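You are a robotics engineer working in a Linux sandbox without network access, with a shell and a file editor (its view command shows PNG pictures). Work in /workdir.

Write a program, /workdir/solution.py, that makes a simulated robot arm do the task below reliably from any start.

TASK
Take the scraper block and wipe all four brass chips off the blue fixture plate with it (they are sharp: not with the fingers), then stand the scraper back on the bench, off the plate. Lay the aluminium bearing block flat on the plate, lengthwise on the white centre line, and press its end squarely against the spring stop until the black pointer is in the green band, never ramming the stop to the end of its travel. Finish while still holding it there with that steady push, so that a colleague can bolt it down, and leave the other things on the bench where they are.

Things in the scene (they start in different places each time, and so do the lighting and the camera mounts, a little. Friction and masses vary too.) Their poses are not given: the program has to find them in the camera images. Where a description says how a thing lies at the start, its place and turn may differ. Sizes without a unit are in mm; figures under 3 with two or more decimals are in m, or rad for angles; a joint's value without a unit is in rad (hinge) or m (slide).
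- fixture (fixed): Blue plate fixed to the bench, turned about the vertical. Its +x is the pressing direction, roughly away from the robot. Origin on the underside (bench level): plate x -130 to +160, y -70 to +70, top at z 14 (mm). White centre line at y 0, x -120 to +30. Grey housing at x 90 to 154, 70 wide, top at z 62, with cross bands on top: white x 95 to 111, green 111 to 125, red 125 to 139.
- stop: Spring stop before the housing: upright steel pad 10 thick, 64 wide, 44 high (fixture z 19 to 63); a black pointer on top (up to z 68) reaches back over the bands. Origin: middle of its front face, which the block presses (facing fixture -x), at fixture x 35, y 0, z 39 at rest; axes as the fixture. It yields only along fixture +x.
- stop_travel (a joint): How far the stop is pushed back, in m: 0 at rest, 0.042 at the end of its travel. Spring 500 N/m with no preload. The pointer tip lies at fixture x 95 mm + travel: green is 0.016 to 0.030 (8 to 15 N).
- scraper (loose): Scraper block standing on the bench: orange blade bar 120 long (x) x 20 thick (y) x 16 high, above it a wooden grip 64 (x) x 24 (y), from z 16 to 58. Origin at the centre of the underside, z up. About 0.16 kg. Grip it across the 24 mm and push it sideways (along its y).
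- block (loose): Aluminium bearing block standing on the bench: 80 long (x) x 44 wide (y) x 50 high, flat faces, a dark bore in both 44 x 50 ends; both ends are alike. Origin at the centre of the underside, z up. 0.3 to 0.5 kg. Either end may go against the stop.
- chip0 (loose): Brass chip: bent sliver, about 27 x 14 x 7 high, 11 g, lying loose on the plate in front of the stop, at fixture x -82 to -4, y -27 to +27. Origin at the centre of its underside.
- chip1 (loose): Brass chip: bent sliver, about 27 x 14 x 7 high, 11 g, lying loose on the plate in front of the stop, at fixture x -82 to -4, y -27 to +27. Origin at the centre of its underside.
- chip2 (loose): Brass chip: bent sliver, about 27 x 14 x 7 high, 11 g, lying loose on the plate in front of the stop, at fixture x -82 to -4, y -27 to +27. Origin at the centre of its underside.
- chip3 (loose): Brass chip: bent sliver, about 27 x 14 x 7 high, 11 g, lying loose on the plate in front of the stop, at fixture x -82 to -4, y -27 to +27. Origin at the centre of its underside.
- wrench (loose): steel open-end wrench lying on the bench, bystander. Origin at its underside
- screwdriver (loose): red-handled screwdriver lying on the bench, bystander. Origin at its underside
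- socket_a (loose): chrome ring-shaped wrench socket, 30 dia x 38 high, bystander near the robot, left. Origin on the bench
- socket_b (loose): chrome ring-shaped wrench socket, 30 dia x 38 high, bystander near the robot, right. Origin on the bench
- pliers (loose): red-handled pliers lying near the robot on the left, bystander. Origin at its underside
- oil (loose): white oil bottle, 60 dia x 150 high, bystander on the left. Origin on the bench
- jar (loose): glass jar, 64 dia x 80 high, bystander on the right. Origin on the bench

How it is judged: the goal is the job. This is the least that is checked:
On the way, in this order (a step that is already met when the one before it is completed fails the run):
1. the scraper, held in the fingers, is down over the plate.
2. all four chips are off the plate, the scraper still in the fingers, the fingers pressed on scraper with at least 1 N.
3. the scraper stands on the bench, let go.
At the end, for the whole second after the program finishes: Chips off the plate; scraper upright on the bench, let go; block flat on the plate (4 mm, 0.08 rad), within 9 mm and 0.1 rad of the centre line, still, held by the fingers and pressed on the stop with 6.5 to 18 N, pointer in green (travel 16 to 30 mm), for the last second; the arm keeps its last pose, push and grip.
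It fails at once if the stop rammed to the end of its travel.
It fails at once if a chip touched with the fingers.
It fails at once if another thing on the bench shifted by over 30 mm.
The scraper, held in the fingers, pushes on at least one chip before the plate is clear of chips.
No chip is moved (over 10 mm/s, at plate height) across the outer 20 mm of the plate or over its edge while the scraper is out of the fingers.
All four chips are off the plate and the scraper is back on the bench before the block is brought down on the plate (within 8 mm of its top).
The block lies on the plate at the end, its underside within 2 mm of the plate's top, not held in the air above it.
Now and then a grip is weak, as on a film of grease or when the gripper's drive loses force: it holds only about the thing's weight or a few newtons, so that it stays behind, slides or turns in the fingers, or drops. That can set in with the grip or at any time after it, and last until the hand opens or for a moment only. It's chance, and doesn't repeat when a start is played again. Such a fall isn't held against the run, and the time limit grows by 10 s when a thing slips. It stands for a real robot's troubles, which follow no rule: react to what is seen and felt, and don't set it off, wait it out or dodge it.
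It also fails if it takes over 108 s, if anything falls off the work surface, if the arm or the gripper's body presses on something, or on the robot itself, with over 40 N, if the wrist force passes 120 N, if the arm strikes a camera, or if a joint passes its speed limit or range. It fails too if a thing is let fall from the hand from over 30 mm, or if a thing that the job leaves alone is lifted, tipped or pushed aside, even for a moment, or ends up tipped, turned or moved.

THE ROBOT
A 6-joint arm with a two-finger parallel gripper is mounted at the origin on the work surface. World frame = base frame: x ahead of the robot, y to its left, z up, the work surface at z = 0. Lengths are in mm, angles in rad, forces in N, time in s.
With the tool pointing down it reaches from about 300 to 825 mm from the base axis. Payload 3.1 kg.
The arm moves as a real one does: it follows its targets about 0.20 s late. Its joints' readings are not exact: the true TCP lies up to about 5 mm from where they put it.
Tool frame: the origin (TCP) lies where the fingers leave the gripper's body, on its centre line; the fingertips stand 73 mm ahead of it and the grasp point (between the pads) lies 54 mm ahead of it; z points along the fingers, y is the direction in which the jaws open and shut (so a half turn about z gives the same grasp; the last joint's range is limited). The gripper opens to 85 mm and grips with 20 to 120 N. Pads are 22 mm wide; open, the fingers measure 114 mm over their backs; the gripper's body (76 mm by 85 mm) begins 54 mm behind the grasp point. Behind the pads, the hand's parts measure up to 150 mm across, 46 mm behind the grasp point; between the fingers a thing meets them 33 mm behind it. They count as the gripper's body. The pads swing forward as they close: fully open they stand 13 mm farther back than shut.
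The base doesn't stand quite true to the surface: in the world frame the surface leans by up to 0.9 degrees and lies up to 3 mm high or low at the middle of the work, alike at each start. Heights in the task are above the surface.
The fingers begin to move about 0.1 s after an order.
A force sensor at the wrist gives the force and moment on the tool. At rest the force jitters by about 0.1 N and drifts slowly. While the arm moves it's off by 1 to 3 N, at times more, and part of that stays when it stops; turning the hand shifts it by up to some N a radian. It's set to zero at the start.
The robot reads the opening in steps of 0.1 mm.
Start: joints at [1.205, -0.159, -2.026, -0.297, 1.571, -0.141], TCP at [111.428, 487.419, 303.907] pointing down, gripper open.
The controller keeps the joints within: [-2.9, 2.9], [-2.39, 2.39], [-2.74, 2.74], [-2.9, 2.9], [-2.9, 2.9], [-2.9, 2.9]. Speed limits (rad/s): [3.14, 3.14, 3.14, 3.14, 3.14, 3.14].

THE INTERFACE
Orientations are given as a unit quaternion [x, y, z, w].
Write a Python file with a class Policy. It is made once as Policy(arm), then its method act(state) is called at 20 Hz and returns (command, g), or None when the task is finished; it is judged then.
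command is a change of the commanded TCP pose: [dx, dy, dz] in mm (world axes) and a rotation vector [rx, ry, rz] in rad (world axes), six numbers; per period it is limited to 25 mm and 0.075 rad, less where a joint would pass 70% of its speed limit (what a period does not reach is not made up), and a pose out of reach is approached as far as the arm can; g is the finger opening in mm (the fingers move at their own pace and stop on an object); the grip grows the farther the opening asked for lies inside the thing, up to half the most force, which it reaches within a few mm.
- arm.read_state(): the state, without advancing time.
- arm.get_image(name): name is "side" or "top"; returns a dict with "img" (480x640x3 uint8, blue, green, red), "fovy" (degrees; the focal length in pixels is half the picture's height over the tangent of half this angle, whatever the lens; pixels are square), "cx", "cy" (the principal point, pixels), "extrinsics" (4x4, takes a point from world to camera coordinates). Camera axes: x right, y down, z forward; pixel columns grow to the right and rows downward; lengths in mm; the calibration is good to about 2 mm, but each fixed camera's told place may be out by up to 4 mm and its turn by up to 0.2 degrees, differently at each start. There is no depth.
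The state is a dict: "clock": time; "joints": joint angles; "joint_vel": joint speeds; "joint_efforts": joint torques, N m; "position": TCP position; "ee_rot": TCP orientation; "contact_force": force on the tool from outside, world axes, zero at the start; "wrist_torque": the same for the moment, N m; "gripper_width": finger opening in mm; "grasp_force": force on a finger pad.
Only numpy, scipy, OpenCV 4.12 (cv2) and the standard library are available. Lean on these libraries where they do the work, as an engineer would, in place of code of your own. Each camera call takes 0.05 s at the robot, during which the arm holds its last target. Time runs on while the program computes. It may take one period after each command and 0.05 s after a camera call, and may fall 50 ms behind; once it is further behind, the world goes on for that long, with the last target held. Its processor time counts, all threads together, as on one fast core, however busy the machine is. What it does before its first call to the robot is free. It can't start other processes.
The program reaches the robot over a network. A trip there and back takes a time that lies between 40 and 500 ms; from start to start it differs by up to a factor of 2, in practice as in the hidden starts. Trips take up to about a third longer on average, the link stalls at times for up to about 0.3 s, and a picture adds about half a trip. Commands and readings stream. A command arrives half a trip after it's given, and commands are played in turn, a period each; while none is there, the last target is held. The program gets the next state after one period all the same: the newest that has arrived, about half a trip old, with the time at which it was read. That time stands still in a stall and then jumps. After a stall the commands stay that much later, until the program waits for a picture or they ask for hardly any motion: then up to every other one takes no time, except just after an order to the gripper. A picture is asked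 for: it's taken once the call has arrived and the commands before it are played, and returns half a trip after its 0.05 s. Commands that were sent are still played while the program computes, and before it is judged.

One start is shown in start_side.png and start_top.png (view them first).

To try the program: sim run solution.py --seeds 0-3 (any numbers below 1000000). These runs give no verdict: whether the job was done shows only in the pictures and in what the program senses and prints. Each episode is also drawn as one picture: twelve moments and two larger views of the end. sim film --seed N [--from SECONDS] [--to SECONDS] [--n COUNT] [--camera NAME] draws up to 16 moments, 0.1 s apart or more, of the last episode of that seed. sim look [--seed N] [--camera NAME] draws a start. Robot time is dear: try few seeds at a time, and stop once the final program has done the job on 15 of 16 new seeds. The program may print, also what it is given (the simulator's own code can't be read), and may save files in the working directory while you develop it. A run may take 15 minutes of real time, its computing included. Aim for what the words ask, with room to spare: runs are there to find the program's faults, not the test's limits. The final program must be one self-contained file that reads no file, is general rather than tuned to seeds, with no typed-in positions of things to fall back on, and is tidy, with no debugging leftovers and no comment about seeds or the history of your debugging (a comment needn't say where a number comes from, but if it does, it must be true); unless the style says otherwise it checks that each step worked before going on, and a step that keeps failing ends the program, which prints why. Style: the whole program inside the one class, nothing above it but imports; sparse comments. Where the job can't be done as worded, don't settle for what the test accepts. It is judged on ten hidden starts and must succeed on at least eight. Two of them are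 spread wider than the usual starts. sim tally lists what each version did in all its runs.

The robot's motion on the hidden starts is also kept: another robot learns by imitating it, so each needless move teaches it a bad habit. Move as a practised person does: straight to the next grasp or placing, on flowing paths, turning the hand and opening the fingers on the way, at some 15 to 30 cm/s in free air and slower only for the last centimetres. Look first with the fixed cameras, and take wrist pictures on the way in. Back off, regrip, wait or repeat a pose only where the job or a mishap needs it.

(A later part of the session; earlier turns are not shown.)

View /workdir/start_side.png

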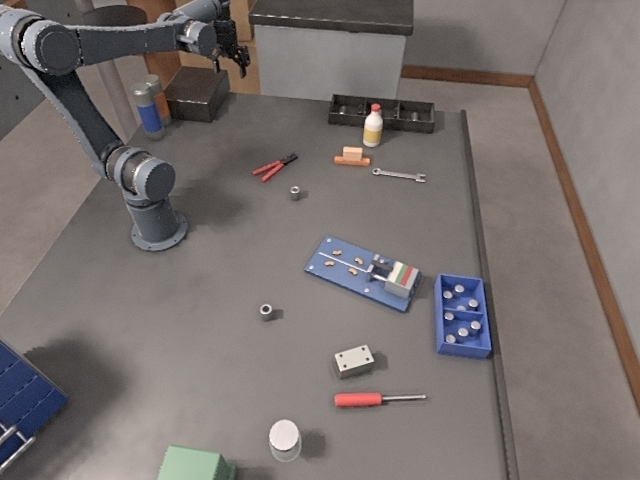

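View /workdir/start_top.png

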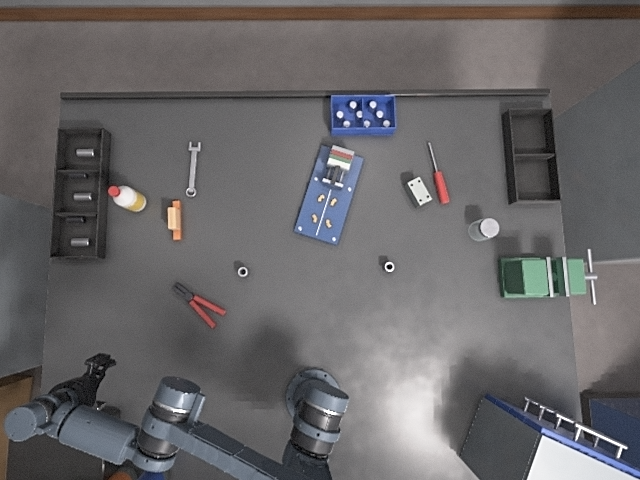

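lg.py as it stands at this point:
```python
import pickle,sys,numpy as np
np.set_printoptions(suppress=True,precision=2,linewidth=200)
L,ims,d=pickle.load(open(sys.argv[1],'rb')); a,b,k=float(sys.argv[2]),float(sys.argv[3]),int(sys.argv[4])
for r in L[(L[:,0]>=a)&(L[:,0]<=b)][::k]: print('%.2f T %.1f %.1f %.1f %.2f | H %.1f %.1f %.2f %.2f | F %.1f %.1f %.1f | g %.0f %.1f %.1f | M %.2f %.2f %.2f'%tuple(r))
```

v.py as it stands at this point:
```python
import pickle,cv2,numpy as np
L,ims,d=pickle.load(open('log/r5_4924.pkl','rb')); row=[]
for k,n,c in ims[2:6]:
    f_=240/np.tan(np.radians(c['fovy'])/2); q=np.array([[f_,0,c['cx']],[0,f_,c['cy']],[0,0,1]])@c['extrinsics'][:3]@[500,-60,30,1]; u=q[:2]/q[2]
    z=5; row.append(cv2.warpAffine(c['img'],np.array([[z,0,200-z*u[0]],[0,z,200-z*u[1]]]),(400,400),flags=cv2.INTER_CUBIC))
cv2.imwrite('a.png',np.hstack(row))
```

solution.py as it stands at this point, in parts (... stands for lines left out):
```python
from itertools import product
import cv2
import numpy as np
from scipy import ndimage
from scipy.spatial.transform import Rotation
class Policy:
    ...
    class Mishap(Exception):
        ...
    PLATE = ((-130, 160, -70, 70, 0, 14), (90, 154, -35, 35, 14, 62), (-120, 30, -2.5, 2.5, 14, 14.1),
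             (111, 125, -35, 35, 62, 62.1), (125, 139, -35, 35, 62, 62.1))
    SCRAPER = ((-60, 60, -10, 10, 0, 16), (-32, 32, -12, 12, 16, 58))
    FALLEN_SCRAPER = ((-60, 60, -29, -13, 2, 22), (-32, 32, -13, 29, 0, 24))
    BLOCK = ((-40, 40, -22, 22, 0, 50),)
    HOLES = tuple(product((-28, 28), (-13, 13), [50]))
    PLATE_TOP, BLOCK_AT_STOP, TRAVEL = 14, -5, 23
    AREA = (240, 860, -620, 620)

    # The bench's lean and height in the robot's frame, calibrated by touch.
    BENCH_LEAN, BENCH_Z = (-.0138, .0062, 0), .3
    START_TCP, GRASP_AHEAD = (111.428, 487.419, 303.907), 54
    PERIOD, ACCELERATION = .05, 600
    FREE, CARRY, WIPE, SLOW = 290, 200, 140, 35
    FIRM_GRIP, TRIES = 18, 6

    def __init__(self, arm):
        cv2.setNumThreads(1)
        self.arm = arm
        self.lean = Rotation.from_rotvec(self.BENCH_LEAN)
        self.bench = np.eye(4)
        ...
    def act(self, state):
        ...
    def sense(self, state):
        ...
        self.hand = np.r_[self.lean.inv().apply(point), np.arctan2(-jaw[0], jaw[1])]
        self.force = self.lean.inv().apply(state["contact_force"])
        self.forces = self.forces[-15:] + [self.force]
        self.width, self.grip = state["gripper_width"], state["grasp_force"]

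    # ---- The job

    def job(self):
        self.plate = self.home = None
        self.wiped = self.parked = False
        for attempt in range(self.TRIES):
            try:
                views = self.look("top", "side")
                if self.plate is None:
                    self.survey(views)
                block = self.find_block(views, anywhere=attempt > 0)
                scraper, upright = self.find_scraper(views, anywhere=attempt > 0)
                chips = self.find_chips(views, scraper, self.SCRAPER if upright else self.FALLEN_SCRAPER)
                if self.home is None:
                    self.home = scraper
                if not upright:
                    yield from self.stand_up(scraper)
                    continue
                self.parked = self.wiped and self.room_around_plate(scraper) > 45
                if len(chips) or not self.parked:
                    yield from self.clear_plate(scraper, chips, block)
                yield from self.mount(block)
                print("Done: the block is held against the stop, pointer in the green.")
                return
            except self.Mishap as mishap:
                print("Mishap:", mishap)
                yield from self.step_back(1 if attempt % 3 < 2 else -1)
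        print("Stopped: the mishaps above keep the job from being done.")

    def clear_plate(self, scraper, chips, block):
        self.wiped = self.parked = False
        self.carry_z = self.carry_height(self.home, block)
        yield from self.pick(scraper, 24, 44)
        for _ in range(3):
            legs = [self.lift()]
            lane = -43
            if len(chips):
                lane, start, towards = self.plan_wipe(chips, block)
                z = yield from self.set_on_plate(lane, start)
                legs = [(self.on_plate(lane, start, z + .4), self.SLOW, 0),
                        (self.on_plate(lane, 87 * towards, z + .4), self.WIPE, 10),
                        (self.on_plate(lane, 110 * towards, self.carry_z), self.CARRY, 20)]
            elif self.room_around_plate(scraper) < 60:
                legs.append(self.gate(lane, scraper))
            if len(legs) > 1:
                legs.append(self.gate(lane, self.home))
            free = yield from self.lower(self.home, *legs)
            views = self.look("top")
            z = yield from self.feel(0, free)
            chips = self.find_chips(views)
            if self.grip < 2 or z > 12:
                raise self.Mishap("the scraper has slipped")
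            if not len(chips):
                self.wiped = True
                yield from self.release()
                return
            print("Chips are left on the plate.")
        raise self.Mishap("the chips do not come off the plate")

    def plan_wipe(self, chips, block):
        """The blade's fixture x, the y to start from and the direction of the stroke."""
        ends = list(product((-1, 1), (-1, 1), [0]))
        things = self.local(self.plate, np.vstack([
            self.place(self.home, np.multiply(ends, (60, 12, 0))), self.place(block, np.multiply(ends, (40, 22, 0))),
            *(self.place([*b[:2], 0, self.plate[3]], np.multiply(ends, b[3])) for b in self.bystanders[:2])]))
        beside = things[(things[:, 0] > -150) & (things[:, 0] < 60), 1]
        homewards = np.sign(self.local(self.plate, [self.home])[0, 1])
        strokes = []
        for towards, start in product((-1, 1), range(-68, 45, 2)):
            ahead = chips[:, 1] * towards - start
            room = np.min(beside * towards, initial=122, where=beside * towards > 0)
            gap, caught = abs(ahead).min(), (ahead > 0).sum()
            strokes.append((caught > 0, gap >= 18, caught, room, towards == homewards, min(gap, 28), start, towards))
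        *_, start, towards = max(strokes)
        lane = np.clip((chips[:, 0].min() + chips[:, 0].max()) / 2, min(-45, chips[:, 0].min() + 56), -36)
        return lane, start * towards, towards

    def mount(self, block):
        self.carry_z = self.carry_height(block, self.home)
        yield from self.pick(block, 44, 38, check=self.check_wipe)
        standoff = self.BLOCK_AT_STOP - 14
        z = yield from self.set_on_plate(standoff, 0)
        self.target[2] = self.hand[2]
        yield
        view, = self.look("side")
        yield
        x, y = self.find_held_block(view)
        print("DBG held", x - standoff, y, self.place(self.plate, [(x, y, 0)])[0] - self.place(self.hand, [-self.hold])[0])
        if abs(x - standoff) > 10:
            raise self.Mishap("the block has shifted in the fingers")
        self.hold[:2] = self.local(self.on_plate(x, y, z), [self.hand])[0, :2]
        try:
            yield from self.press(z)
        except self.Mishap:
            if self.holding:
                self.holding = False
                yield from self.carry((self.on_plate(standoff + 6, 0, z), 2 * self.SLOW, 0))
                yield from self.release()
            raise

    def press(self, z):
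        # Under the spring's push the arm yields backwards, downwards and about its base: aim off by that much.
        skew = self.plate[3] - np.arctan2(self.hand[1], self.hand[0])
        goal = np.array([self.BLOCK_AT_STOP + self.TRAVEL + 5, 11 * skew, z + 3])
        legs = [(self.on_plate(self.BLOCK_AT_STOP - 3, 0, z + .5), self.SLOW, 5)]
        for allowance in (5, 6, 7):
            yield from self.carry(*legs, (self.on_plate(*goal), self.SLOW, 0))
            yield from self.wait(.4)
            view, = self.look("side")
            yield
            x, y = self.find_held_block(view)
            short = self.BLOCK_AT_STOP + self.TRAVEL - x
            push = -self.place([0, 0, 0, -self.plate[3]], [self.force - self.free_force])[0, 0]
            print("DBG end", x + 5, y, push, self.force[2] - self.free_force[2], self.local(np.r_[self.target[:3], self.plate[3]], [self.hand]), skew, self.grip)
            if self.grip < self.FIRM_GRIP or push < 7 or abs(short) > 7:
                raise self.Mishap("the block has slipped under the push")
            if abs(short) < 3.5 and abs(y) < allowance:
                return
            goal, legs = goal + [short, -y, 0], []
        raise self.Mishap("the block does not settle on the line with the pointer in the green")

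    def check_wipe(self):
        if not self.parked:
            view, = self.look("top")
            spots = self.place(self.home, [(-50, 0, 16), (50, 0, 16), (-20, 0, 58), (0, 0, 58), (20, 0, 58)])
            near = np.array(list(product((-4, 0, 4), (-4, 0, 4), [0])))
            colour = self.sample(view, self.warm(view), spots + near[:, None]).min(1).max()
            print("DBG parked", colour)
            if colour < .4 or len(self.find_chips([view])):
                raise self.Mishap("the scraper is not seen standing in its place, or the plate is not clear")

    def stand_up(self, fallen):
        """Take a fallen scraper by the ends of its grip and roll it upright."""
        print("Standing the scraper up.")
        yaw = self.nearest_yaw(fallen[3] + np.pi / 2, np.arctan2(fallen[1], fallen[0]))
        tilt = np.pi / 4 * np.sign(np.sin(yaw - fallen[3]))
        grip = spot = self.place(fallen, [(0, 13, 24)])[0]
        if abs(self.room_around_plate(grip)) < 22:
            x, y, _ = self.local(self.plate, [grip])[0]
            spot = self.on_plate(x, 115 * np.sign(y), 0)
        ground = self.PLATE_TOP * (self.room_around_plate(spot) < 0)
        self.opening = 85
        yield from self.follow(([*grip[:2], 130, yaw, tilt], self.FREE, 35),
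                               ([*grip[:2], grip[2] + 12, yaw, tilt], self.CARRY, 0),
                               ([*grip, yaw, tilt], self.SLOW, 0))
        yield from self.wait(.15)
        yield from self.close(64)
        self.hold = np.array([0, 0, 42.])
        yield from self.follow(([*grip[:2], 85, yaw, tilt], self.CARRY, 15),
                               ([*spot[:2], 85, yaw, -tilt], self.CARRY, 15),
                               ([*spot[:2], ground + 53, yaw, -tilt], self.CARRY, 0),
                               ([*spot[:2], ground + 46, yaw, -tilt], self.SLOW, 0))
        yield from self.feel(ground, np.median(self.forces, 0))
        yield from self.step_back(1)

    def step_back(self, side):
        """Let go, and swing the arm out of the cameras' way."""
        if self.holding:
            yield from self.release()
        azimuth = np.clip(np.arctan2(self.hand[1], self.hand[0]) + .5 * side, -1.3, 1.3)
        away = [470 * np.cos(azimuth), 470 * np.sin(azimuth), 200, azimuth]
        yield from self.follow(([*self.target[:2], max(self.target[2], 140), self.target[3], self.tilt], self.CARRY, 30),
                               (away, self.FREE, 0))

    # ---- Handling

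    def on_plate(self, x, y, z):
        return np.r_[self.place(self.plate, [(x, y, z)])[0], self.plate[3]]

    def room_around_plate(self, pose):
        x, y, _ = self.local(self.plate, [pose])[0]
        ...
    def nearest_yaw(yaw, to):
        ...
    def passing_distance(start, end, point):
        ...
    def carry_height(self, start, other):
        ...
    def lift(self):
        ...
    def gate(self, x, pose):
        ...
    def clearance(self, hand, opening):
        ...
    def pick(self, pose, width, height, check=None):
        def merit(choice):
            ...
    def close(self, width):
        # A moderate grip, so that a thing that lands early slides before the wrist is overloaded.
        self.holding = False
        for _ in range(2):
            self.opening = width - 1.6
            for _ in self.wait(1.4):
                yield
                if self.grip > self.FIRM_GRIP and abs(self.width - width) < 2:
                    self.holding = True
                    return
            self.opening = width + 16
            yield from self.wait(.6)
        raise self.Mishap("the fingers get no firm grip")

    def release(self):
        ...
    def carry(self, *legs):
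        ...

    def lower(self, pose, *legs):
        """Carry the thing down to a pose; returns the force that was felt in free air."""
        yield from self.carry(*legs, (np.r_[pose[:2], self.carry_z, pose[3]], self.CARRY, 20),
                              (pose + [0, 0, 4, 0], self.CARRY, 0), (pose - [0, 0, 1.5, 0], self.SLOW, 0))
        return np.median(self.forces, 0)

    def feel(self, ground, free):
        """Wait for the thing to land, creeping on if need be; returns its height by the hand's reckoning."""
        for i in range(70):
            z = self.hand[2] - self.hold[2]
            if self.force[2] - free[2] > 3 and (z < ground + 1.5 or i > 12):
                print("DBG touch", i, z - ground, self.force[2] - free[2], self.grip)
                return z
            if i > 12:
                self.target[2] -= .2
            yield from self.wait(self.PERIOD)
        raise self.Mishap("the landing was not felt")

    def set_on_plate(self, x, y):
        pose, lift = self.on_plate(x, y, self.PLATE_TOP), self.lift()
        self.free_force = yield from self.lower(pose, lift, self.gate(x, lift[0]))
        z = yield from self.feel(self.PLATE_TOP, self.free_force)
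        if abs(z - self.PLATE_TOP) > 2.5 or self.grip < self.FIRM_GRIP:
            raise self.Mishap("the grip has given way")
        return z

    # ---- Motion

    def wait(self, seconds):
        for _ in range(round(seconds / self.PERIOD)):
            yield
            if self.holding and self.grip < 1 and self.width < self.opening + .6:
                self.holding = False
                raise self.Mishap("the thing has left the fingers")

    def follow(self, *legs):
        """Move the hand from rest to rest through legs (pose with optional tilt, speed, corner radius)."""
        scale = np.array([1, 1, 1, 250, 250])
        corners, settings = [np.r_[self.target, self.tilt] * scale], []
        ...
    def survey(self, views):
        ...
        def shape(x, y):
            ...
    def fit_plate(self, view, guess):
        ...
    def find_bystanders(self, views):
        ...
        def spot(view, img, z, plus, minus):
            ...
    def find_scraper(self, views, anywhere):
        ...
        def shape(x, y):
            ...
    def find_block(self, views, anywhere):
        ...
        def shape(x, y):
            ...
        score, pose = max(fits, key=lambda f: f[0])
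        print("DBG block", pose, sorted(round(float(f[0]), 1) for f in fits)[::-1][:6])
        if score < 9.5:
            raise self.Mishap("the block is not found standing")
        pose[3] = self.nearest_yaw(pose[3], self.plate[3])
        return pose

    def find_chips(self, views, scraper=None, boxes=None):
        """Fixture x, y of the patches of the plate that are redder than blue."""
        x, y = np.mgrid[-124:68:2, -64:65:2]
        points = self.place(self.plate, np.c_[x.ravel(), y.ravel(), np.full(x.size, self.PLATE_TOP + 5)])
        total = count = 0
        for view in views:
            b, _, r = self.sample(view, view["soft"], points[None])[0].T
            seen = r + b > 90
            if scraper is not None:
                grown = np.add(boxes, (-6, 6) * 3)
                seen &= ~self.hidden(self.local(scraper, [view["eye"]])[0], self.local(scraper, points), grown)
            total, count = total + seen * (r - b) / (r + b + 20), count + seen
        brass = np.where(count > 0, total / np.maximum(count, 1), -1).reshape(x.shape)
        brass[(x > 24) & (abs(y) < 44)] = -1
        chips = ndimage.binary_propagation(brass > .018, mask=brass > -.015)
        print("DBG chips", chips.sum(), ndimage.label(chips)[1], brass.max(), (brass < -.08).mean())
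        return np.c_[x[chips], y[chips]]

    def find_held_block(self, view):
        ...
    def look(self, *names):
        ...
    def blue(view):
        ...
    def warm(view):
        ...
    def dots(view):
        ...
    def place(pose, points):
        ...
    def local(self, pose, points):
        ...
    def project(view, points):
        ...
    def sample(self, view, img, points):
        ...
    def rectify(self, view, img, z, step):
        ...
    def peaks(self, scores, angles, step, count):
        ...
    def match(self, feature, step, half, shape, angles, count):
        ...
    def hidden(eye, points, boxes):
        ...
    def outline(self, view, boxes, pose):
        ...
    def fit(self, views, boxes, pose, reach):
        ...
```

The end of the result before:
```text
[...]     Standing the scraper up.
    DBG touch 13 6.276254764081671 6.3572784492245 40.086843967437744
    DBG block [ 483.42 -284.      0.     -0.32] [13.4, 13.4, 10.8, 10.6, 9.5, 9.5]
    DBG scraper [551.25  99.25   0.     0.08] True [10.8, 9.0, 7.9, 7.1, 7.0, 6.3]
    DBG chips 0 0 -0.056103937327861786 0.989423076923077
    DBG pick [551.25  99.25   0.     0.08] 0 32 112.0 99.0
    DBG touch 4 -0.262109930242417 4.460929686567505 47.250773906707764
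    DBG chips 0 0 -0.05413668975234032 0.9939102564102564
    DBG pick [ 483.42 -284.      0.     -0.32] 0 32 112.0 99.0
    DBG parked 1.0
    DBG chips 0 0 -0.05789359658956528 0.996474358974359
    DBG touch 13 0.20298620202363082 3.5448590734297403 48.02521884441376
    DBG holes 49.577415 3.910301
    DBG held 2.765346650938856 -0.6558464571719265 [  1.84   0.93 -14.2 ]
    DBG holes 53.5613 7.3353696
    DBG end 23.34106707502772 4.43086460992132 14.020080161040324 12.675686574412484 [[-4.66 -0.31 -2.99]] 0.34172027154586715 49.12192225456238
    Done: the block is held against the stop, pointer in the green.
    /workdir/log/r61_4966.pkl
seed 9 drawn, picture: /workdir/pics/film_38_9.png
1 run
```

```bash
cd /workdir; python3 lg.py log/r24_4859.pkl 5 11 2;  python3 lg.py log/r24_4859.pkl 15.5 21 2; cat > v.py <<'E'
import pickle,cv2,numpy as np,sys
L,ims,d=pickle.load(open(sys.argv[1],'rb')); row=[]
for k,n,c in ims:
    f_=240/np.tan(np.radians(c['fovy'])/2); q=np.array([[f_,0,c['cx']],[0,f_,c['cy']],[0,0,1]])@c['extrinsics'][:3]@[float(sys.argv[2]),float(sys.argv[3]),30,1]; u=q[:2]/q[2]
    z=3.5; row.append(cv2.warpAffine(c['img'],np.array([[z,0,150-z*u[0]],[0,z,150-z*u[1]]]),(300,300),flags=cv2.INTER_CUBIC))
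row+=[row[0]*0]*(-len(row)%6)
cv2.imwrite('a.png',np.vstack([np.hstack(row[i:i+6]) for i in range(0,len(row),6)]))
E
python3 v.py log/r24_4859.pkl 575 30
```

View /workdir/a.png

```text
5.00 T 609.4 -340.6 60.8 0.63 | H 585.8 -315.2 115.96 0.64 | F 0.8 -1.2 0.8 | g 56 56.0 0.0 | M -0.01 -0.05 -0.00
5.10 T 609.4 -340.6 51.5 0.63 | H 593.9 -327.9 110.16 0.63 | F 0.5 -1.6 0.8 | g 56 56.0 0.0 | M -0.07 -0.03 0.00
5.20 T 609.4 -340.6 47.4 0.63 | H 598.1 -335.9 99.87 0.63 | F 0.5 -2.1 0.2 | g 56 56.0 0.0 | M -0.04 -0.03 -0.01
5.29 T 609.4 -340.6 44.4 0.63 | H 600.6 -340.4 87.64 0.63 | F -0.1 -2.4 -0.1 | g 56 56.0 0.0 | M -0.04 -0.03 0.00
5.40 T 609.4 -340.6 44.0 0.63 | H 601.8 -342.4 71.25 0.62 | F 0.3 -2.0 -0.8 | g 56 56.0 0.0 | M -0.05 0.00 -0.02
5.49 T 609.4 -340.6 44.0 0.63 | H 603.5 -343.1 60.35 0.62 | F 0.4 -1.2 -0.6 | g 56 56.0 0.0 | M -0.01 -0.02 -0.00
5.59 T 609.4 -340.6 44.0 0.63 | H 605.0 -343.9 52.95 0.62 | F 0.5 -1.4 -0.9 | g 22 56.0 0.0 | M -0.04 -0.02 -0.00
5.68 T 609.4 -340.6 44.0 0.63 | H 606.1 -344.0 48.48 0.62 | F 0.3 -2.2 -0.5 | g 22 56.0 0.0 | M -0.04 -0.02 -0.01
5.79 T 609.4 -340.6 44.0 0.63 | H 607.4 -342.8 45.60 0.62 | F 0.0 -1.6 -0.0 | g 22 56.0 0.0 | M -0.03 -0.01 -0.01
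5.90 T 609.4 -340.6 44.0 0.63 | H 608.4 -341.9 44.73 0.62 | F 0.1 -1.5 0.2 | g 22 55.5 0.0 | M -0.03 -0.02 -0.01
6.00 T 609.4 -340.6 44.0 0.63 | H 608.9 -341.3 44.40 0.62 | F 0.2 -1.7 -0.0 | g 22 41.6 0.0 | M -0.03 -0.01 0.00
6.09 T 609.4 -340.6 44.0 0.63 | H 609.2 -340.9 44.21 0.63 | F 0.1 -1.8 0.2 | g 22 27.7 0.5 | M 0.05 0.06 -0.01
6.19 T 609.4 -340.6 47.0 0.63 | H 609.5 -340.7 44.40 0.63 | F 0.3 -1.6 -0.4 | g 22 23.4 46.6 | M -0.03 -0.02 -0.00
6.29 T 609.4 -340.6 56.0 0.63 | H 609.5 -340.7 44.40 0.63 | F 0.1 -1.8 0.8 | g 22 23.4 46.9 | M -0.07 0.00 -0.00
6.40 T 609.4 -340.6 70.8 0.63 | H 609.5 -340.7 44.40 0.63 | F 0.2 -1.9 0.5 | g 22 23.4 46.9 | M -0.09 -0.00 -0.00
6.50 T 609.3 -340.5 83.5 0.63 | H 609.5 -340.7 44.40 0.63 | F 0.2 -2.0 0.6 | g 22 23.4 46.9 | M -0.09 -0.01 0.00
6.59 T 608.3 -338.0 90.2 0.62 | H 609.5 -340.7 44.41 0.63 | F 0.2 -1.9 0.4 | g 22 23.4 46.9 | M -0.09 -0.01 -0.01
6.69 T 605.9 -332.1 92.5 0.59 | H 608.3 -339.8 44.93 0.63 | F 0.2 -1.4 -3.1 | g 22 23.4 46.7 | M 0.00 -0.01 -0.01
6.79 T 601.8 -322.1 92.5 0.55 | H 608.1 -339.5 54.56 0.63 | F -0.2 -2.2 -2.4 | g 22 23.4 46.7 | M -0.02 0.01 -0.00
6.88 T 596.5 -308.9 92.5 0.50 | H 609.5 -340.5 69.36 0.62 | F 0.5 -2.2 -1.4 | g 22 23.4 46.7 | M -0.04 -0.02 0.00
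7.00 T 591.0 -295.4 92.5 0.44 | H 609.5 -339.6 83.03 0.62 | F 0.1 -1.8 -1.7 | g 22 23.4 46.7 | M -0.04 0.02 0.00
7.10 T 585.5 -281.9 92.5 0.39 | H 610.1 -337.5 92.62 0.60 | F 0.4 -2.1 0.1 | g 22 23.4 46.7 | M -0.10 -0.04 -0.00
7.20 T 580.0 -268.4 92.5 0.33 | H 606.2 -329.6 93.98 0.57 | F 0.2 -2.5 -1.3 | g 22 23.4 46.7 | M -0.07 0.00 -0.01
7.29 T 574.5 -254.9 92.5 0.28 | H 601.5 -319.3 93.31 0.54 | F 0.7 -2.3 -1.2 | g 22 23.4 46.6 | M -0.04 -0.01 -0.01
7.39 T 569.0 -241.4 92.5 0.22 | H 596.9 -307.2 94.20 0.49 | F 0.3 -2.0 -2.0 | g 22 23.8 14.5 | M -0.06 -0.01 -0.03
7.49 T 563.6 -227.9 92.5 0.17 | H 591.6 -294.1 94.23 0.43 | F 0.3 -2.0 -2.0 | g 22 23.3 42.5 | M -0.05 -0.00 -0.01
7.60 T 558.1 -214.4 92.5 0.11 | H 585.9 -279.7 94.52 0.38 | F 0.5 -1.4 -1.1 | g 22 23.3 42.5 | M -0.04 -0.01 -0.01
7.68 T 552.6 -200.9 92.5 0.06 | H 581.4 -268.5 94.61 0.33 | F 0.2 -1.4 -2.5 | g 22 23.3 42.5 | M -0.05 -0.01 -0.02
7.79 T 547.1 -187.4 92.5 0.00 | H 575.6 -253.9 94.72 0.27 | F 0.4 -2.4 -1.9 | g 22 23.3 42.4 | M -0.05 -0.01 -0.01
7.89 T 541.6 -173.9 92.5 -0.05 | H 570.2 -240.4 94.83 0.22 | F -0.0 -2.1 -1.5 | g 22 23.3 42.4 | M -0.06 0.01 -0.02
8.00 T 536.5 -159.9 92.5 -0.10 | H 564.3 -225.8 94.93 0.16 | F -0.5 -2.9 -0.7 | g 22 23.3 42.4 | M -0.04 0.01 -0.01
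8.10 T 533.0 -143.8 92.5 -0.15 | H 558.8 -212.3 95.00 0.10 | F -0.7 -2.3 -1.5 | g 22 23.3 42.4 | M -0.06 0.02 -0.02
8.20 T 531.6 -125.9 92.5 -0.18 | H 553.4 -198.8 95.09 0.05 | F -0.3 -2.5 -2.1 | g 22 23.3 42.4 | M -0.06 -0.00 -0.03
8.30 T 532.4 -106.8 92.5 -0.21 | H 548.0 -185.2 95.16 -0.01 | F -0.5 -2.9 -1.8 | g 22 23.3 42.4 | M -0.06 0.01 -0.03
8.39 T 535.2 -87.2 92.5 -0.22 | H 543.2 -172.6 95.22 -0.06 | F -1.1 -2.7 -2.6 | g 22 23.3 42.4 | M -0.07 0.02 -0.03
8.50 T 539.4 -67.6 92.5 -0.22 | H 538.5 -156.5 95.29 -0.11 | F -0.9 -2.9 -1.6 | g 22 23.3 42.4 | M -0.07 0.04 -0.04
8.59 T 543.7 -48.1 92.5 -0.22 | H 536.0 -141.4 95.31 -0.15 | F -0.8 -2.5 -0.9 | g 22 23.3 42.4 | M -0.08 0.04 -0.02
8.70 T 548.0 -28.6 92.5 -0.22 | H 535.1 -122.0 95.34 -0.18 | F -0.6 -3.7 -2.3 | g 22 23.3 42.4 | M -0.07 0.05 -0.03
8.79 T 552.3 -9.0 92.5 -0.22 | H 536.1 -104.7 95.36 -0.20 | F -1.7 -3.8 -1.4 | g 22 23.3 42.4 | M -0.07 0.04 -0.02
8.89 T 556.5 9.5 92.5 -0.22 | H 538.8 -85.4 95.39 -0.21 | F -0.3 -3.4 -2.1 | g 22 23.3 42.4 | M -0.07 0.01 -0.04
9.00 T 559.4 22.8 92.1 -0.22 | H 541.7 -64.1 95.73 -0.22 | F -0.3 -2.7 -2.0 | g 22 23.3 42.4 | M -0.07 0.02 -0.03
9.09 T 561.0 30.1 88.0 -0.22 | H 544.3 -45.9 95.91 -0.22 | F -0.8 -3.0 -2.3 | g 22 23.3 42.4 | M -0.05 0.03 -0.03
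9.20 T 561.7 33.1 79.1 -0.22 | H 549.4 -25.0 96.88 -0.22 | F -0.3 -3.2 -2.4 | g 22 23.3 42.4 | M -0.07 0.02 -0.03
9.29 T 561.7 33.1 67.4 -0.22 | H 553.5 -7.7 97.38 -0.22 | F -0.6 -3.1 -2.0 | g 22 23.3 42.4 | M -0.03 0.01 -0.04
9.40 T 561.7 33.1 61.4 -0.22 | H 557.4 10.2 96.96 -0.22 | F -0.9 -2.7 -1.2 | g 22 23.3 42.4 | M -0.04 -0.00 -0.02
9.48 T 561.7 33.1 57.9 -0.22 | H 558.9 21.6 93.86 -0.21 | F -0.8 -3.7 -1.0 | g 22 23.3 42.4 | M -0.04 -0.00 -0.03
9.59 T 561.7 33.1 57.0 -0.22 | H 559.6 33.7 85.85 -0.21 | F -1.7 -1.5 -1.5 | g 22 23.3 42.4 | M -0.03 0.05 -0.03
9.69 T 561.7 33.1 57.0 -0.22 | H 561.2 34.6 76.72 -0.21 | F -1.0 -2.8 -1.9 | g 22 23.3 42.5 | M -0.06 0.04 -0.02
9.80 T 561.7 33.1 57.0 -0.22 | H 562.9 33.5 68.89 -0.22 | F -1.1 -2.9 -2.0 | g 22 23.3 42.5 | M -0.07 0.02 -0.04
9.90 T 561.7 33.1 57.0 -0.22 | H 564.4 32.0 64.55 -0.22 | F -3.2 -1.8 6.3 | g 22 23.3 43.7 | M 0.24 1.10 -0.05
10.00 T 561.7 33.1 57.0 -0.22 | H 566.4 30.9 64.24 -0.22 | F -4.6 -2.6 13.6 | g 22 23.3 44.6 | M -0.00 1.35 -0.06
10.09 T 561.7 33.1 57.0 -0.22 | H 567.2 30.9 64.20 -0.22 | F -5.2 -2.7 16.5 | g 22 23.3 45.0 | M -0.04 1.35 -0.06
10.20 T 561.7 33.1 57.0 -0.22 | H 567.5 30.9 64.19 -0.22 | F -5.7 -2.6 17.8 | g 22 23.3 45.2 | M -0.01 1.49 -0.06
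10.29 T 561.7 33.1 64.2 -0.22 | H 567.6 30.9 64.19 -0.22 | F -5.8 -2.5 18.2 | g 42 23.3 45.3 | M -0.01 1.55 -0.06
10.39 T 561.7 33.1 64.2 -0.22 | H 567.7 30.9 64.20 -0.22 | F -5.9 -2.7 18.4 | g 42 23.3 45.3 | M -0.01 1.56 -0.07
10.50 T 561.7 33.1 64.2 -0.22 | H 567.7 30.9 64.20 -0.22 | F -6.1 -2.6 18.6 | g 42 23.3 45.3 | M -0.01 1.61 -0.06
10.59 T 561.7 33.1 64.2 -0.22 | H 567.7 30.9 64.20 -0.22 | F -6.1 -2.5 18.6 | g 42 23.3 45.3 | M -0.01 1.62 -0.05
10.69 T 561.7 33.1 65.0 -0.22 | H 565.6 30.8 61.53 -0.22 | F -2.4 -2.6 -0.7 | g 42 29.2 0.0 | M -0.06 0.07 -0.04
10.79 T 561.7 33.1 70.9 -0.22 | H 563.9 29.7 61.22 -0.23 | F -0.9 -3.5 0.4 | g 42 42.0 0.0 | M -0.09 0.02 -0.03
10.89 T 561.7 33.1 82.9 -0.22 | H 563.0 30.0 62.44 -0.22 | F -1.2 -2.8 0.0 | g 42 42.4 0.0 | M -0.06 0.02 -0.04
11.00 T 561.7 33.1 100.9 -0.22 | H 562.3 31.2 63.18 -0.22 | F -0.6 -2.7 -0.2 | g 42 42.4 0.0 | M -0.06 0.03 -0.03
15.53 T 529.6 82.3 143.0 -0.04 | H 456.0 169.7 169.56 0.28 | F -1.1 -2.5 -0.8 | g 56 56.0 0.0 | M -0.05 0.01 -0.01
15.63 T 543.2 65.0 137.0 -0.10 | H 468.8 153.4 164.35 0.22 | F -0.9 -2.7 -0.2 | g 56 56.0 0.0 | M -0.03 0.00 -0.01
15.73 T 553.9 51.4 132.3 -0.15 | H 482.2 136.4 158.47 0.16 | F 0.6 -3.1 -1.0 | g 56 56.0 0.0 | M -0.04 0.01 -0.02
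15.84 T 561.4 41.9 125.8 -0.18 | H 497.2 117.2 151.88 0.09 | F -0.1 -2.0 0.5 | g 56 56.0 0.0 | M -0.05 0.01 -0.01
15.93 T 566.0 36.1 115.8 -0.20 | H 510.1 100.8 146.23 0.03 | F -1.6 -2.4 -0.2 | g 56 56.0 0.0 | M -0.06 0.01 -0.02
16.04 T 568.2 33.2 101.4 -0.21 | H 525.2 81.3 139.59 -0.04 | F -0.9 -2.4 1.3 | g 56 56.0 0.0 | M -0.06 -0.00 -0.03
16.13 T 568.4 33.0 83.4 -0.21 | H 536.9 64.7 134.33 -0.09 | F -0.2 -2.6 -0.1 | g 56 56.0 0.0 | M -0.05 0.00 -0.02
16.24 T 568.4 33.0 70.4 -0.21 | H 548.2 48.5 128.37 -0.15 | F -0.5 -3.8 -0.3 | g 56 56.0 0.0 | M -0.08 0.00 -0.02
16.34 T 568.4 33.0 63.5 -0.21 | H 555.7 38.7 121.09 -0.18 | F -1.3 -3.6 -0.8 | g 56 56.0 0.0 | M -0.08 -0.01 -0.03
16.44 T 568.4 33.0 60.0 -0.21 | H 560.8 32.3 110.75 -0.20 | F -0.7 -3.5 0.5 | g 56 56.0 0.0 | M -0.08 0.01 -0.02
16.54 T 568.4 33.0 58.0 -0.21 | H 564.6 28.9 97.75 -0.22 | F 0.0 -2.7 -0.0 | g 56 56.0 0.0 | M -0.08 0.03 -0.03
16.62 T 568.4 33.0 58.0 -0.21 | H 567.6 27.4 87.57 -0.22 | F -0.3 -2.9 0.3 | g 56 56.0 0.0 | M -0.07 -0.00 -0.04
16.73 T 568.4 33.0 58.0 -0.21 | H 567.9 26.8 74.24 -0.22 | F -0.4 -3.0 -0.6 | g 22 56.0 0.0 | M -0.07 0.02 -0.03
16.84 T 568.4 33.0 58.0 -0.21 | H 568.3 26.9 66.26 -0.22 | F -1.2 -3.0 -0.2 | g 22 56.0 0.0 | M -0.06 0.01 -0.02
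16.93 T 568.4 33.0 58.0 -0.21 | H 568.5 27.3 62.01 -0.22 | F -1.0 -3.0 -0.2 | g 22 56.0 0.0 | M -0.05 0.02 -0.03
17.04 T 568.4 33.0 58.0 -0.21 | H 568.5 28.9 59.58 -0.22 | F -1.0 -3.1 -0.1 | g 22 56.0 0.0 | M -0.05 0.02 -0.04
17.13 T 568.4 33.0 58.0 -0.21 | H 568.6 30.3 58.84 -0.22 | F -1.0 -3.0 0.1 | g 22 53.6 0.0 | M -0.06 0.02 -0.02
17.23 T 568.4 33.0 58.0 -0.21 | H 568.5 31.5 58.44 -0.22 | F -0.8 -3.2 0.1 | g 22 39.0 0.0 | M -0.07 0.01 -0.03
17.34 T 568.4 33.0 58.8 -0.21 | H 568.6 32.1 58.40 -0.22 | F -1.0 -3.1 2.3 | g 22 23.5 30.4 | M -0.02 0.08 -0.04
17.44 T 568.4 33.0 64.8 -0.21 | H 568.6 32.4 58.43 -0.22 | F -0.8 -3.5 1.4 | g 22 23.4 46.9 | M -0.12 0.01 -0.04
17.53 T 568.4 33.0 76.7 -0.21 | H 568.6 32.5 58.42 -0.22 | F -0.8 -3.8 0.8 | g 22 23.4 46.9 | M -0.18 -0.00 -0.03
17.63 T 568.4 33.0 87.2 -0.21 | H 568.6 32.7 58.42 -0.22 | F -1.0 -3.8 0.7 | g 22 23.4 46.9 | M -0.18 0.02 -0.02
17.73 T 567.2 33.3 91.9 -0.22 | H 568.6 32.9 58.42 -0.22 | F -1.0 -3.7 0.7 | g 22 23.4 46.9 | M -0.17 0.04 -0.02
17.83 T 563.0 34.9 92.4 -0.22 | H 568.2 33.1 58.28 -0.22 | F 0.5 -3.4 -0.2 | g 22 23.8 18.8 | M -0.06 -0.13 -0.04
17.94 T 562.8 38.0 92.4 -0.22 | H 565.8 33.3 62.05 -0.22 | F -0.2 -2.7 -1.7 | g 22 23.8 12.8 | M -0.06 -0.01 -0.03
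18.04 T 563.4 40.8 90.3 -0.22 | H 564.7 33.5 71.10 -0.22 | F -0.8 -3.4 -2.0 | g 22 23.3 43.0 | M -0.05 0.05 -0.04
18.13 T 563.4 41.0 82.5 -0.22 | H 566.1 33.4 81.29 -0.22 | F -1.0 -3.1 -1.6 | g 22 23.3 43.0 | M -0.07 -0.01 -0.03
18.24 T 563.4 41.0 70.2 -0.22 | H 565.9 33.9 88.78 -0.22 | F -0.8 -3.1 -1.3 | g 22 23.3 43.0 | M -0.07 0.04 -0.04
18.33 T 563.4 41.0 62.5 -0.22 | H 566.3 35.5 93.02 -0.22 | F -1.3 -3.2 -1.4 | g 22 23.3 43.0 | M -0.07 0.01 -0.03
18.43 T 563.4 41.0 58.8 -0.22 | H 565.8 37.9 93.57 -0.22 | F -0.8 -3.1 -0.7 | g 22 23.3 43.0 | M -0.05 0.00 -0.04
18.53 T 563.4 41.0 56.9 -0.22 | H 564.6 39.8 91.64 -0.22 | F -0.8 -2.7 -0.4 | g 22 23.3 43.0 | M -0.04 0.02 -0.03
18.62 T 563.4 41.0 56.9 -0.22 | H 564.7 40.5 85.26 -0.22 | F -0.4 -3.1 -1.5 | g 22 23.3 43.0 | M -0.05 0.02 -0.04
18.73 T 563.4 41.0 56.9 -0.22 | H 563.7 40.7 73.62 -0.22 | F -1.1 -3.1 -2.0 | g 22 23.3 43.0 | M -0.06 0.04 -0.03
18.83 T 563.4 41.0 56.9 -0.22 | H 563.4 40.9 65.83 -0.22 | F -0.3 -2.8 -1.1 | g 22 23.3 43.0 | M -0.06 0.02 -0.04
18.94 T 563.4 41.0 56.9 -0.22 | H 565.3 41.0 63.49 -0.22 | F -4.7 -2.9 13.8 | g 22 23.3 45.0 | M 0.02 1.22 -0.06
19.03 T 563.4 41.0 56.9 -0.22 | H 566.7 40.9 63.45 -0.22 | F -5.9 -2.8 19.7 | g 22 23.3 45.9 | M -0.03 1.50 -0.06
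19.14 T 563.4 41.0 56.9 -0.22 | H 567.3 40.9 63.42 -0.22 | F -6.4 -3.4 21.3 | g 22 23.3 46.1 | M -0.02 1.62 -0.12
19.23 T 563.4 41.0 63.4 -0.22 | H 567.5 40.9 63.40 -0.22 | F -6.5 -2.8 21.7 | g 42 23.3 46.2 | M -0.05 1.44 -0.06
19.32 T 563.4 41.0 63.4 -0.22 | H 567.5 40.9 63.41 -0.22 | F -6.5 -2.7 21.9 | g 42 23.3 46.2 | M -0.04 1.49 -0.07
19.43 T 563.4 41.0 63.4 -0.22 | H 567.5 40.9 63.40 -0.22 | F -7.4 -2.8 22.5 | g 42 23.3 46.3 | M -0.07 1.65 -0.08
19.54 T 563.4 41.0 63.4 -0.22 | H 567.6 40.9 63.41 -0.22 | F -6.5 -2.8 22.0 | g 42 23.3 46.2 | M -0.04 1.49 -0.06
19.63 T 563.4 41.0 64.3 -0.22 | H 567.0 40.9 62.42 -0.22 | F 1.0 -2.9 3.4 | g 42 25.7 0.0 | M -0.04 -0.13 -0.02
19.74 T 563.4 41.0 70.2 -0.22 | H 563.8 41.1 59.60 -0.22 | F -0.0 -2.7 0.9 | g 42 41.2 0.0 | M -0.05 -0.03 -0.04
19.84 T 563.4 41.0 82.2 -0.22 | H 562.9 41.2 59.89 -0.22 | F -0.8 -2.6 -0.4 | g 42 42.4 0.0 | M -0.05 0.01 -0.04
19.93 T 563.4 41.0 100.1 -0.22 | H 562.8 41.2 60.94 -0.22 | F -1.0 -2.9 -0.1 | g 42 42.4 0.1 | M -0.05 0.02 -0.03
20.04 T 563.1 41.4 118.6 -0.22 | H 562.7 41.2 61.99 -0.22 | F -0.9 -3.2 -0.4 | g 42 42.4 0.1 | M -0.05 0.01 -0.03
20.14 T 560.5 44.6 131.6 -0.20 | H 562.1 41.2 64.31 -0.22 | F -1.1 -2.4 -0.2 | g 42 42.4 0.0 | M -0.06 0.01 -0.03
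20.24 T 555.7 50.7 140.4 -0.18 | H 560.7 41.1 69.94 -0.22 | F -1.3 -2.4 -0.8 | g 42 42.4 0.0 | M -0.05 0.04 -0.04
20.32 T 547.9 60.7 145.5 -0.14 | H 561.1 41.3 79.90 -0.22 | F -1.4 -3.0 -0.3 | g 42 42.4 0.1 | M -0.06 0.01 -0.03
20.43 T 536.8 74.7 149.5 -0.09 | H 561.7 41.4 97.33 -0.22 | F -0.9 -2.8 -0.3 | g 42 42.4 0.0 | M -0.07 0.01 -0.03
20.53 T 523.0 92.2 154.4 -0.03 | H 561.2 42.6 113.55 -0.22 | F -1.2 -3.5 0.2 | g 42 42.4 0.0 | M -0.09 0.01 -0.02
20.63 T 508.7 110.3 159.5 0.04 | H 558.7 45.9 126.60 -0.21 | F -0.6 -4.1 -0.2 | g 42 42.4 0.0 | M -0.10 -0.00 -0.04
20.73 T 494.4 128.5 164.6 0.11 | H 555.5 51.9 137.79 -0.18 | F -1.3 -3.5 -0.8 | g 42 42.4 0.0 | M -0.10 0.04 -0.03
20.84 T 480.2 146.6 169.7 0.17 | H 548.7 62.7 147.01 -0.14 | F 0.2 -3.0 1.0 | g 42 42.4 0.0 | M -0.09 -0.01 -0.05
20.94 T 465.9 164.7 174.8 0.24 | H 537.8 76.5 151.92 -0.09 | F -0.3 -3.9 0.2 | g 42 42.4 0.0 | M -0.07 0.00 -0.02
```

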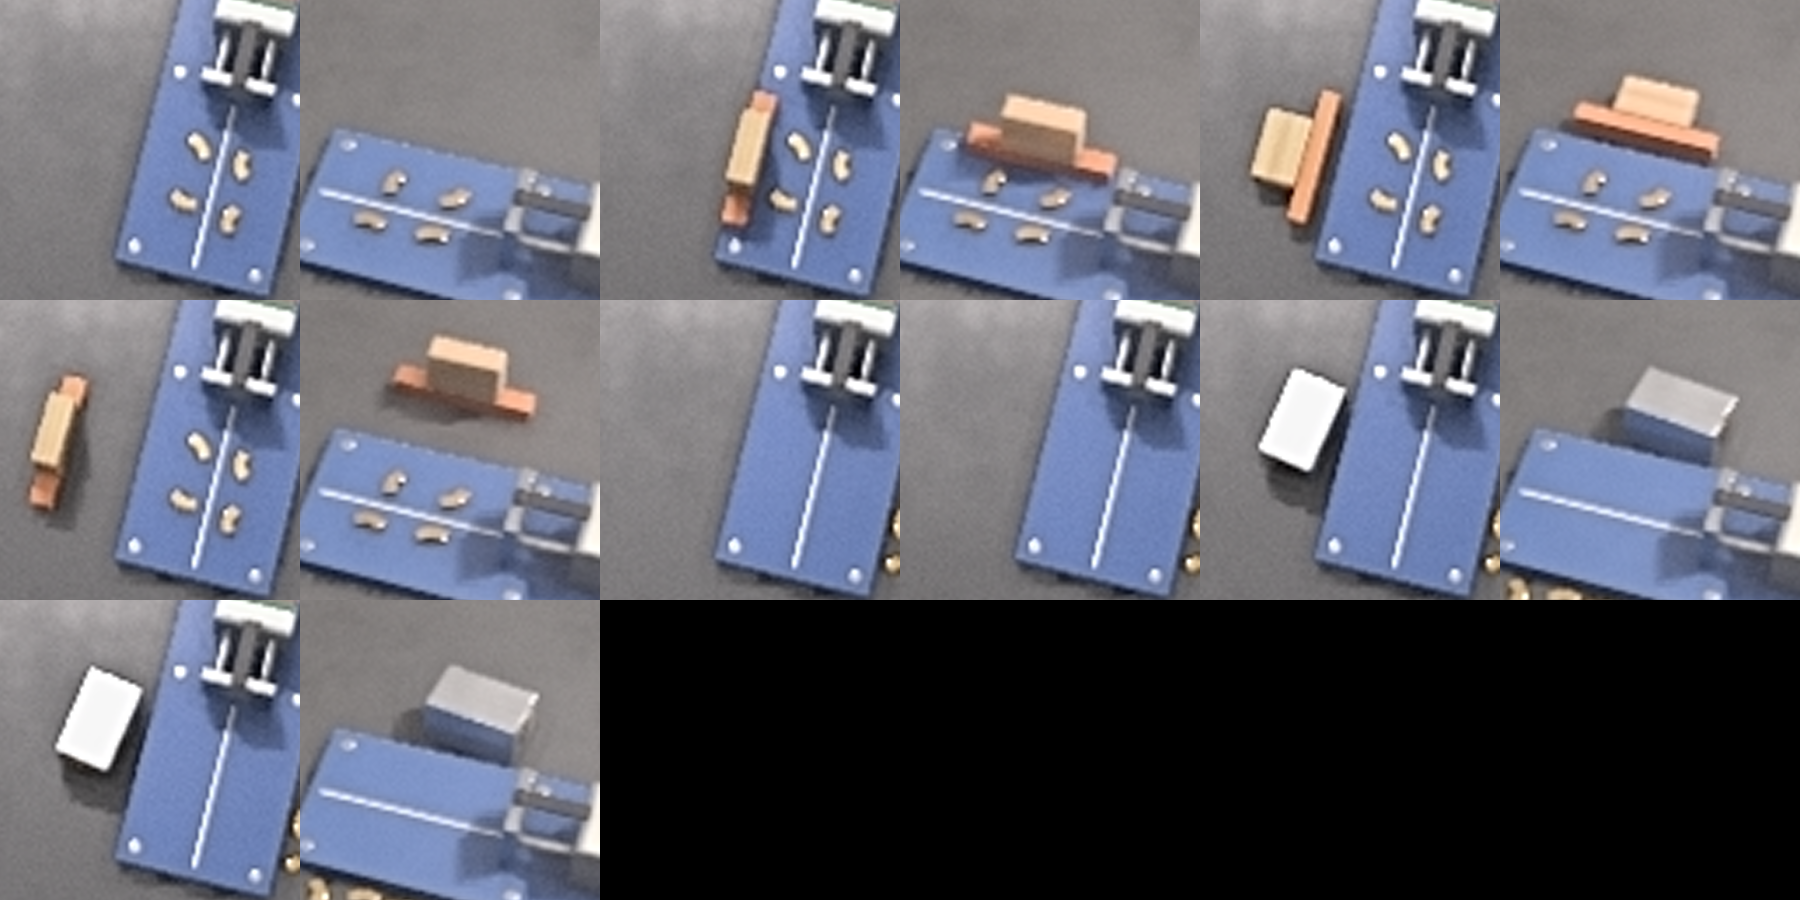

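```bash
cd /workdir; python3 - <<'E'
s=open('solution.py').read()
a=s.index("    def job"); b=s.index("    def plan_wipe")
s=s[:a]+'''    def job(self):
        # What is None has to be looked for: at the start, or after it has been disturbed.
        self.plate = self.block = self.chips = self.home = None
        self.wiped = self.parked = False
        for attempt in range(self.TRIES):
            try:
                views = self.look("top", "side")
                if self.plate is None:
                    self.survey(views)
                if self.block is None:
                    self.block = self.find_block(views, anywhere=attempt > 0)
                if not self.parked:
                    yield from self.clear_plate(views, attempt > 0)
                yield from self.mount()
                print("Done: the block is held against the stop, pointer in the green.")
                return
            except self.Mishap as mishap:
                print("Mishap:", mishap)
            if attempt + 1 < self.TRIES:
                yield from self.step_back(.8 if attempt % 2 else .55)
        print("Stopped: the mishaps above keep the job from being done.")

    def clear_plate(self, views, again):
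        scraper, upright = self.find_scraper(views, anywhere=again)
        if not upright:
            yield from self.stand_up(scraper)
            raise self.Mishap("the scraper had fallen over and has been stood up")
        if self.chips is None:
            self.chips = self.find_chips(views, scraper)
        if self.home is None:
            self.home = scraper
        if self.wiped and not len(self.chips) and scraper[2] == 0 and self.room_around_plate(scraper) > 55:
            self.home, self.parked = scraper, True
            return
        self.carry_z = self.carry_height(self.home, self.block)
        yield from self.pick(scraper, 24, 44)
        for _ in range(3):
            if len(self.chips):
                lane, start, towards = self.plan_wipe(self.chips)
                z = yield from self.set_on_plate(lane, start, 24, 44)
                self.chips = None
                legs = [(self.on_plate(lane, start, z + .4), self.SLOW, 0),
                        (self.on_plate(lane, 87 * towards, z + .4), self.WIPE, 10),
                        (self.on_plate(lane, 110 * towards, self.carry_z), self.CARRY, 20), self.gate(lane, self.home)]
            elif self.room_around_plate(scraper) < 40:
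                legs = [self.lift(), self.gate(-43, scraper), self.gate(-43, self.home)]
            else:
                legs = [self.lift()]
            free = yield from self.lower(self.home, *legs)
            self.chips = self.find_chips(self.look("top"))
            yield
            self.wiped = not len(self.chips) and self.grip > 2
            if (yield from self.feel(0, free)) is None or self.grip <= 2:
                raise self.Mishap("the scraper has slipped")
            if self.wiped:
                yield from self.release()
                return
            print("Chips are left on the plate.")
        raise self.Mishap("the chips do not come off the plate")

'''+s[b:]
s=s.replace("def plan_wipe(self, chips, block)","def plan_wipe(self, chips)").replace('''            self.place(self.home, np.multiply(ends, (60, 12, 0))), self.place(block, np''','''            self.place(self.home, np.multiply(ends, (60, 12, 0))),
            self.place(self.block, np''').replace("min(gap, 28)","min(gap, 26)")
s=s.replace('''    def mount(self, block):
        self.carry_z = self.carry_height(block, self.home)
        yield from self.pick(block, 44, 38, check=self.check_wipe)
''','''    def mount(self):
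        block, self.block = self.block, None
        self.carry_z = self.carry_height(block, self.home)
        yield from self.pick(block, 44, 38, check=None if self.parked else self.check_wipe)
''').replace("self.set_on_plate(standoff, 0)","self.set_on_plate(standoff, 0, 44, 38)").replace("11 * skew","8 * skew").replace("push < 7 or","not 8 < push < 22 or")
a=s.index("    def check_wipe"); b=s.index("    def stand_up")
s=s[:a]+'''    def check_wipe(self):
        """With the arm over the block, the scraper and the whole plate are in plain view."""
        view, = self.look("top")
        spots = self.place(self.home, [(-50, 0, 16), (50, 0, 16), (-20, 0, 58), (0, 0, 58), (20, 0, 58)])
        near = np.array(list(product((-4, 0, 4), (-4, 0, 4), [0])))
        colour = self.sample(view, self.warm(view), spots + near[:, None]).min(1).max()
        print("DBG parked", colour)
        if colour < .4 or len(self.find_chips([view])):
            self.chips = None
            raise self.Mishap("the scraper is not seen standing in its place, or the plate is not clear")
        self.parked = True

'''+s[b:]
s=s.replace('''        print("Standing the scraper up.")\n''','').replace('''np.median(self.forces, 0))
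        yield from self.step_back(1)
''','''np.median(self.forces, 0))
''')
a=s.index("    def step_back"); b=s.index("    # ---- Handling")
s=s[:a]+'''    def step_back(self, swing):
        """Let go, and swing the arm to the left, out of the cameras' way."""
        if self.holding:
            yield from self.release()
        azimuth = np.arctan2(self.hand[1], self.hand[0])
        if self.plate is not None and not self.parked:
            if self.room_around_plate(self.hand) < 80:
                self.chips = None
            if self.chips is None:
                azimuth = max(azimuth, np.arctan2(self.plate[1], self.plate[0]))
            if self.wiped and self.chips is None:
                azimuth = max(azimuth, np.arctan2(self.home[1], self.home[0]))
        azimuth = min(azimuth + swing, 1.35)
        up = [*self.target[:2], max(self.target[2], 140), self.target[3], self.tilt]
        away = [470 * np.cos(azimuth), 470 * np.sin(azimuth), 200, min(azimuth, self.target[3] + .5)]
        yield from self.follow((up, self.CARRY, 30), (away, self.FREE, 0))

'''+s[b:]
a=s.index("    def feel"); b=s.index("    # ---- Motion")
s=s[:a]+'''    def feel(self, ground, free):
        """Wait for the thing to land, creeping on if need be: its height by the hand's reckoning, or None."""
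        for i in range(55):
            z = self.hand[2] - self.hold[2]
            if self.force[2] - free[2] > 3 and (z < ground + 1.5 or i > 12):
                print("DBG touch", i, z - ground, self.force[2] - free[2], self.grip)
                return z
            if i > 12:
                self.target[2] -= .2
            yield from self.wait(self.PERIOD)
        return None

    def set_on_plate(self, x, y, width, height):
        """Land the held thing on the plate, and take it afresh there if the grip has given way."""
        lift = self.lift()
        self.free_force = yield from self.lower(self.on_plate(x, y, self.PLATE_TOP), lift, self.gate(x, lift[0]))
        z = yield from self.feel(self.PLATE_TOP, self.free_force)
        if z is not None and abs(z - self.PLATE_TOP) < 2.5 and self.grip > self.FIRM_GRIP:
            return z
        print("The grip has given way: gripping again.")
        yield from self.release()
        yield from self.follow(([*self.target[:2], self.PLATE_TOP + height, self.target[3]], self.SLOW, 0))
        yield from self.wait(.2)
        yield from self.close(width)
        self.hold[2] = self.hand[2] - self.PLATE_TOP
        return self.PLATE_TOP

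'''+s[b:]
s=s.replace("def find_chips(self, views, scraper=None, boxes=None)","def find_chips(self, views, scraper=None)").replace("np.add(boxes, (-6, 6) * 3)","np.add(self.SCRAPER, (-6, 6) * 3)")
s=s.replace("FIRM_GRIP, TRIES = 18, 6","FIRM_GRIP, TRIES = 18, 7")
s=s.replace('''raise self.Mishap("the fingers get no firm grip")''','''raise self.Mishap(f"no firm grip at {width} mm: the thing is missing or lies on its side")''')
open('solution.py','w').write(s)
E
cat > run.sh <<'E'
cat solution.py wrap.txt > dev.py; sim run dev.py --seeds $1 > out.txt; cat out.txt >> all.txt; grep -vE "DBG (chips|block|scraper|parked 1.0)|drawn" out.txt | sed -E 's/([0-9]\.[0-9]{2})[0-9]+/\1/g; s/peaks.*: \{/{/' | grep -v printed:
E
sh run.sh 12-17
```

```text
seed 12: ran (26.64 s, 0.4 s of it while the program computed)
  {'wrist_N': 23.19, 'joint_speed': 0.21}
    DBG pick [ 599.25 -178.5     0.     -0.45] 0 32 112.0 99.0
    DBG touch 13 4.96 23.38 46.25
    The grip has given way: gripping again.
    DBG touch 13 5.71 21.20 44.58
    DBG pick [540.88 324.87   0.     0.01] 0 32 112.0 93.51
    DBG touch 9 0.29 4.76 48.28
    DBG holes 33.66 9.35
    DBG held -1.93 5.27 [ -1.65   5.59 -14.27]
    DBG holes 38.24 7.58
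    DBG end 21.76 4.34 14.71 13.78 [[-7.2   7.72 -2.8 ]] -0.35 49.33
    Done: the block is held against the stop, pointer in the green.
    /workdir/log/r140_4888.pkl
seed 13: ran (31.01 s, 0.33 s of it while the program computed)
  {'wrist_N': 16.54, 'joint_speed': 0.26}
    DBG pick [ 528.62 -399.25    0.     -0.73] 0 32 112.0 99.0
    DBG touch 21 0.20 4.26 47.27
    DBG touch 7 0.03 3.04 47.24
    DBG pick [401.17 410.54   0.     0.29] 0 32 112.0 46.46
    DBG touch 11 0.57 5.22 48.16
    DBG holes 17.46 4.02
    DBG held -3.25 5.05 [ -3.57   5.27 -14.56]
    DBG holes 41.18 9.69
    DBG end 24.82 0.20 15.75 9.49 [[-4.17  2.6  -2.77]] -0.48 48.47
    Done: the block is held against the stop, pointer in the green.
    /workdir/log/r33_4851.pkl
seed 14: ran (25.8 s, 0.47 s of it while the program computed)
  {'wrist_N': 16.2, 'joint_speed': 0.17}
    DBG pick [590.5  246.75   0.     0.34] 0 32 112.0 99.0
    DBG touch 14 0.12 3.16 42.71
    DBG touch 36 -3.94 3.71 42.34
    DBG pick [ 464.   -313.17    0.     -0.44] 0 32 112.0 99.0
    DBG touch 9 0.27 6.02 48.59
    DBG holes 9.90 2.61
    DBG held 2.16 0.18 [  1.01   1.86 -14.34]
    DBG holes 11.31 3.04
    DBG end 25.14 1.71 15.16 11.07 [[-3.36 -0.26 -2.94]] 0.24 49.08
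    Done: the block is held against the stop, pointer in the green.
    /workdir/log/r210_4685.pkl
seed 15: ran (26.62 s, 0.41 s of it while the program computed)
  {'wrist_N': 12.93, 'joint_speed': 0.22}
    DBG pick [590.5  412.12   0.     0.01] 0 32 185.0 72.59
    DBG touch 10 0.36 5.16 54.96
    DBG touch 11 -0.06 3.21 46.64
    DBG pick [ 436.   -301.46    0.      0.13] 0 32 112.0 53.21
    DBG touch 11 0.27 3.73 51.06
    DBG holes 9.72 3.86
    DBG held 0.58 2.37 [ -0.22   2.23 -14.23]
    DBG holes 11.03 3.32
    DBG end 22.13 0.28 12.19 0.74 [[-4.85  2.65 -2.76]] -0.66 49.95
    Done: the block is held against the stop, pointer in the green.
    /workdir/log/r44_4764.pkl
seed 16: ran (26.81 s, 0.34 s of it while the program computed)
  {'wrist_N': 18.53, 'joint_speed': 0.28}
    DBG pick [ 513.75 -381.5     0.      0.09] 0 32 112.0 99.0
    DBG touch 11 0.41 3.41 47.15
    DBG touch 7 -0.01 3.19 47.28
    DBG pick [420.   198.58   0.     0.29] 0 32 112.0 34.98
    DBG touch 8 0.11 6.39 48.88
    DBG holes 7.31 2.50
    DBG held 0.08 -1.18 [ -1.18  -1.37 -14.08]
    DBG holes 13.14 4.44
    DBG end 23.30 1.03 15.86 14.22 [[-5.69  1.87 -2.98]] -0.22 49.65
    Done: the block is held against the stop, pointer in the green.
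    /workdir/log/r164_4986.pkl
seed 17: ran (24.51 s, 0.36 s of it while the program computed)
  {'wrist_N': 19.03, 'joint_speed': 0.22}
    DBG pick [369.75 241.75   0.    -0.13] 18 26 112.0 16.55
    DBG touch 11 0.22 3.82 47.61
    DBG touch 13 2.85 11.57 46.46
    DBG pick [ 466.04 -454.92    0.     -0.21] 0 32 112.0 99.0
    DBG touch 7 0.55 4.02 48.67
    DBG holes 31.54 8.75
    DBG held 1.56 2.59 [  0.36   3.48 -14.56]
    DBG holes 29.19 8.38
    DBG end 24.39 3.36 15.48 15.24 [[-5.1   3.66 -3.09]] -0.10 49.86
    Done: the block is held against the stop, pointer in the green.
    /workdir/log/r71_4785.pkl
6 run
```

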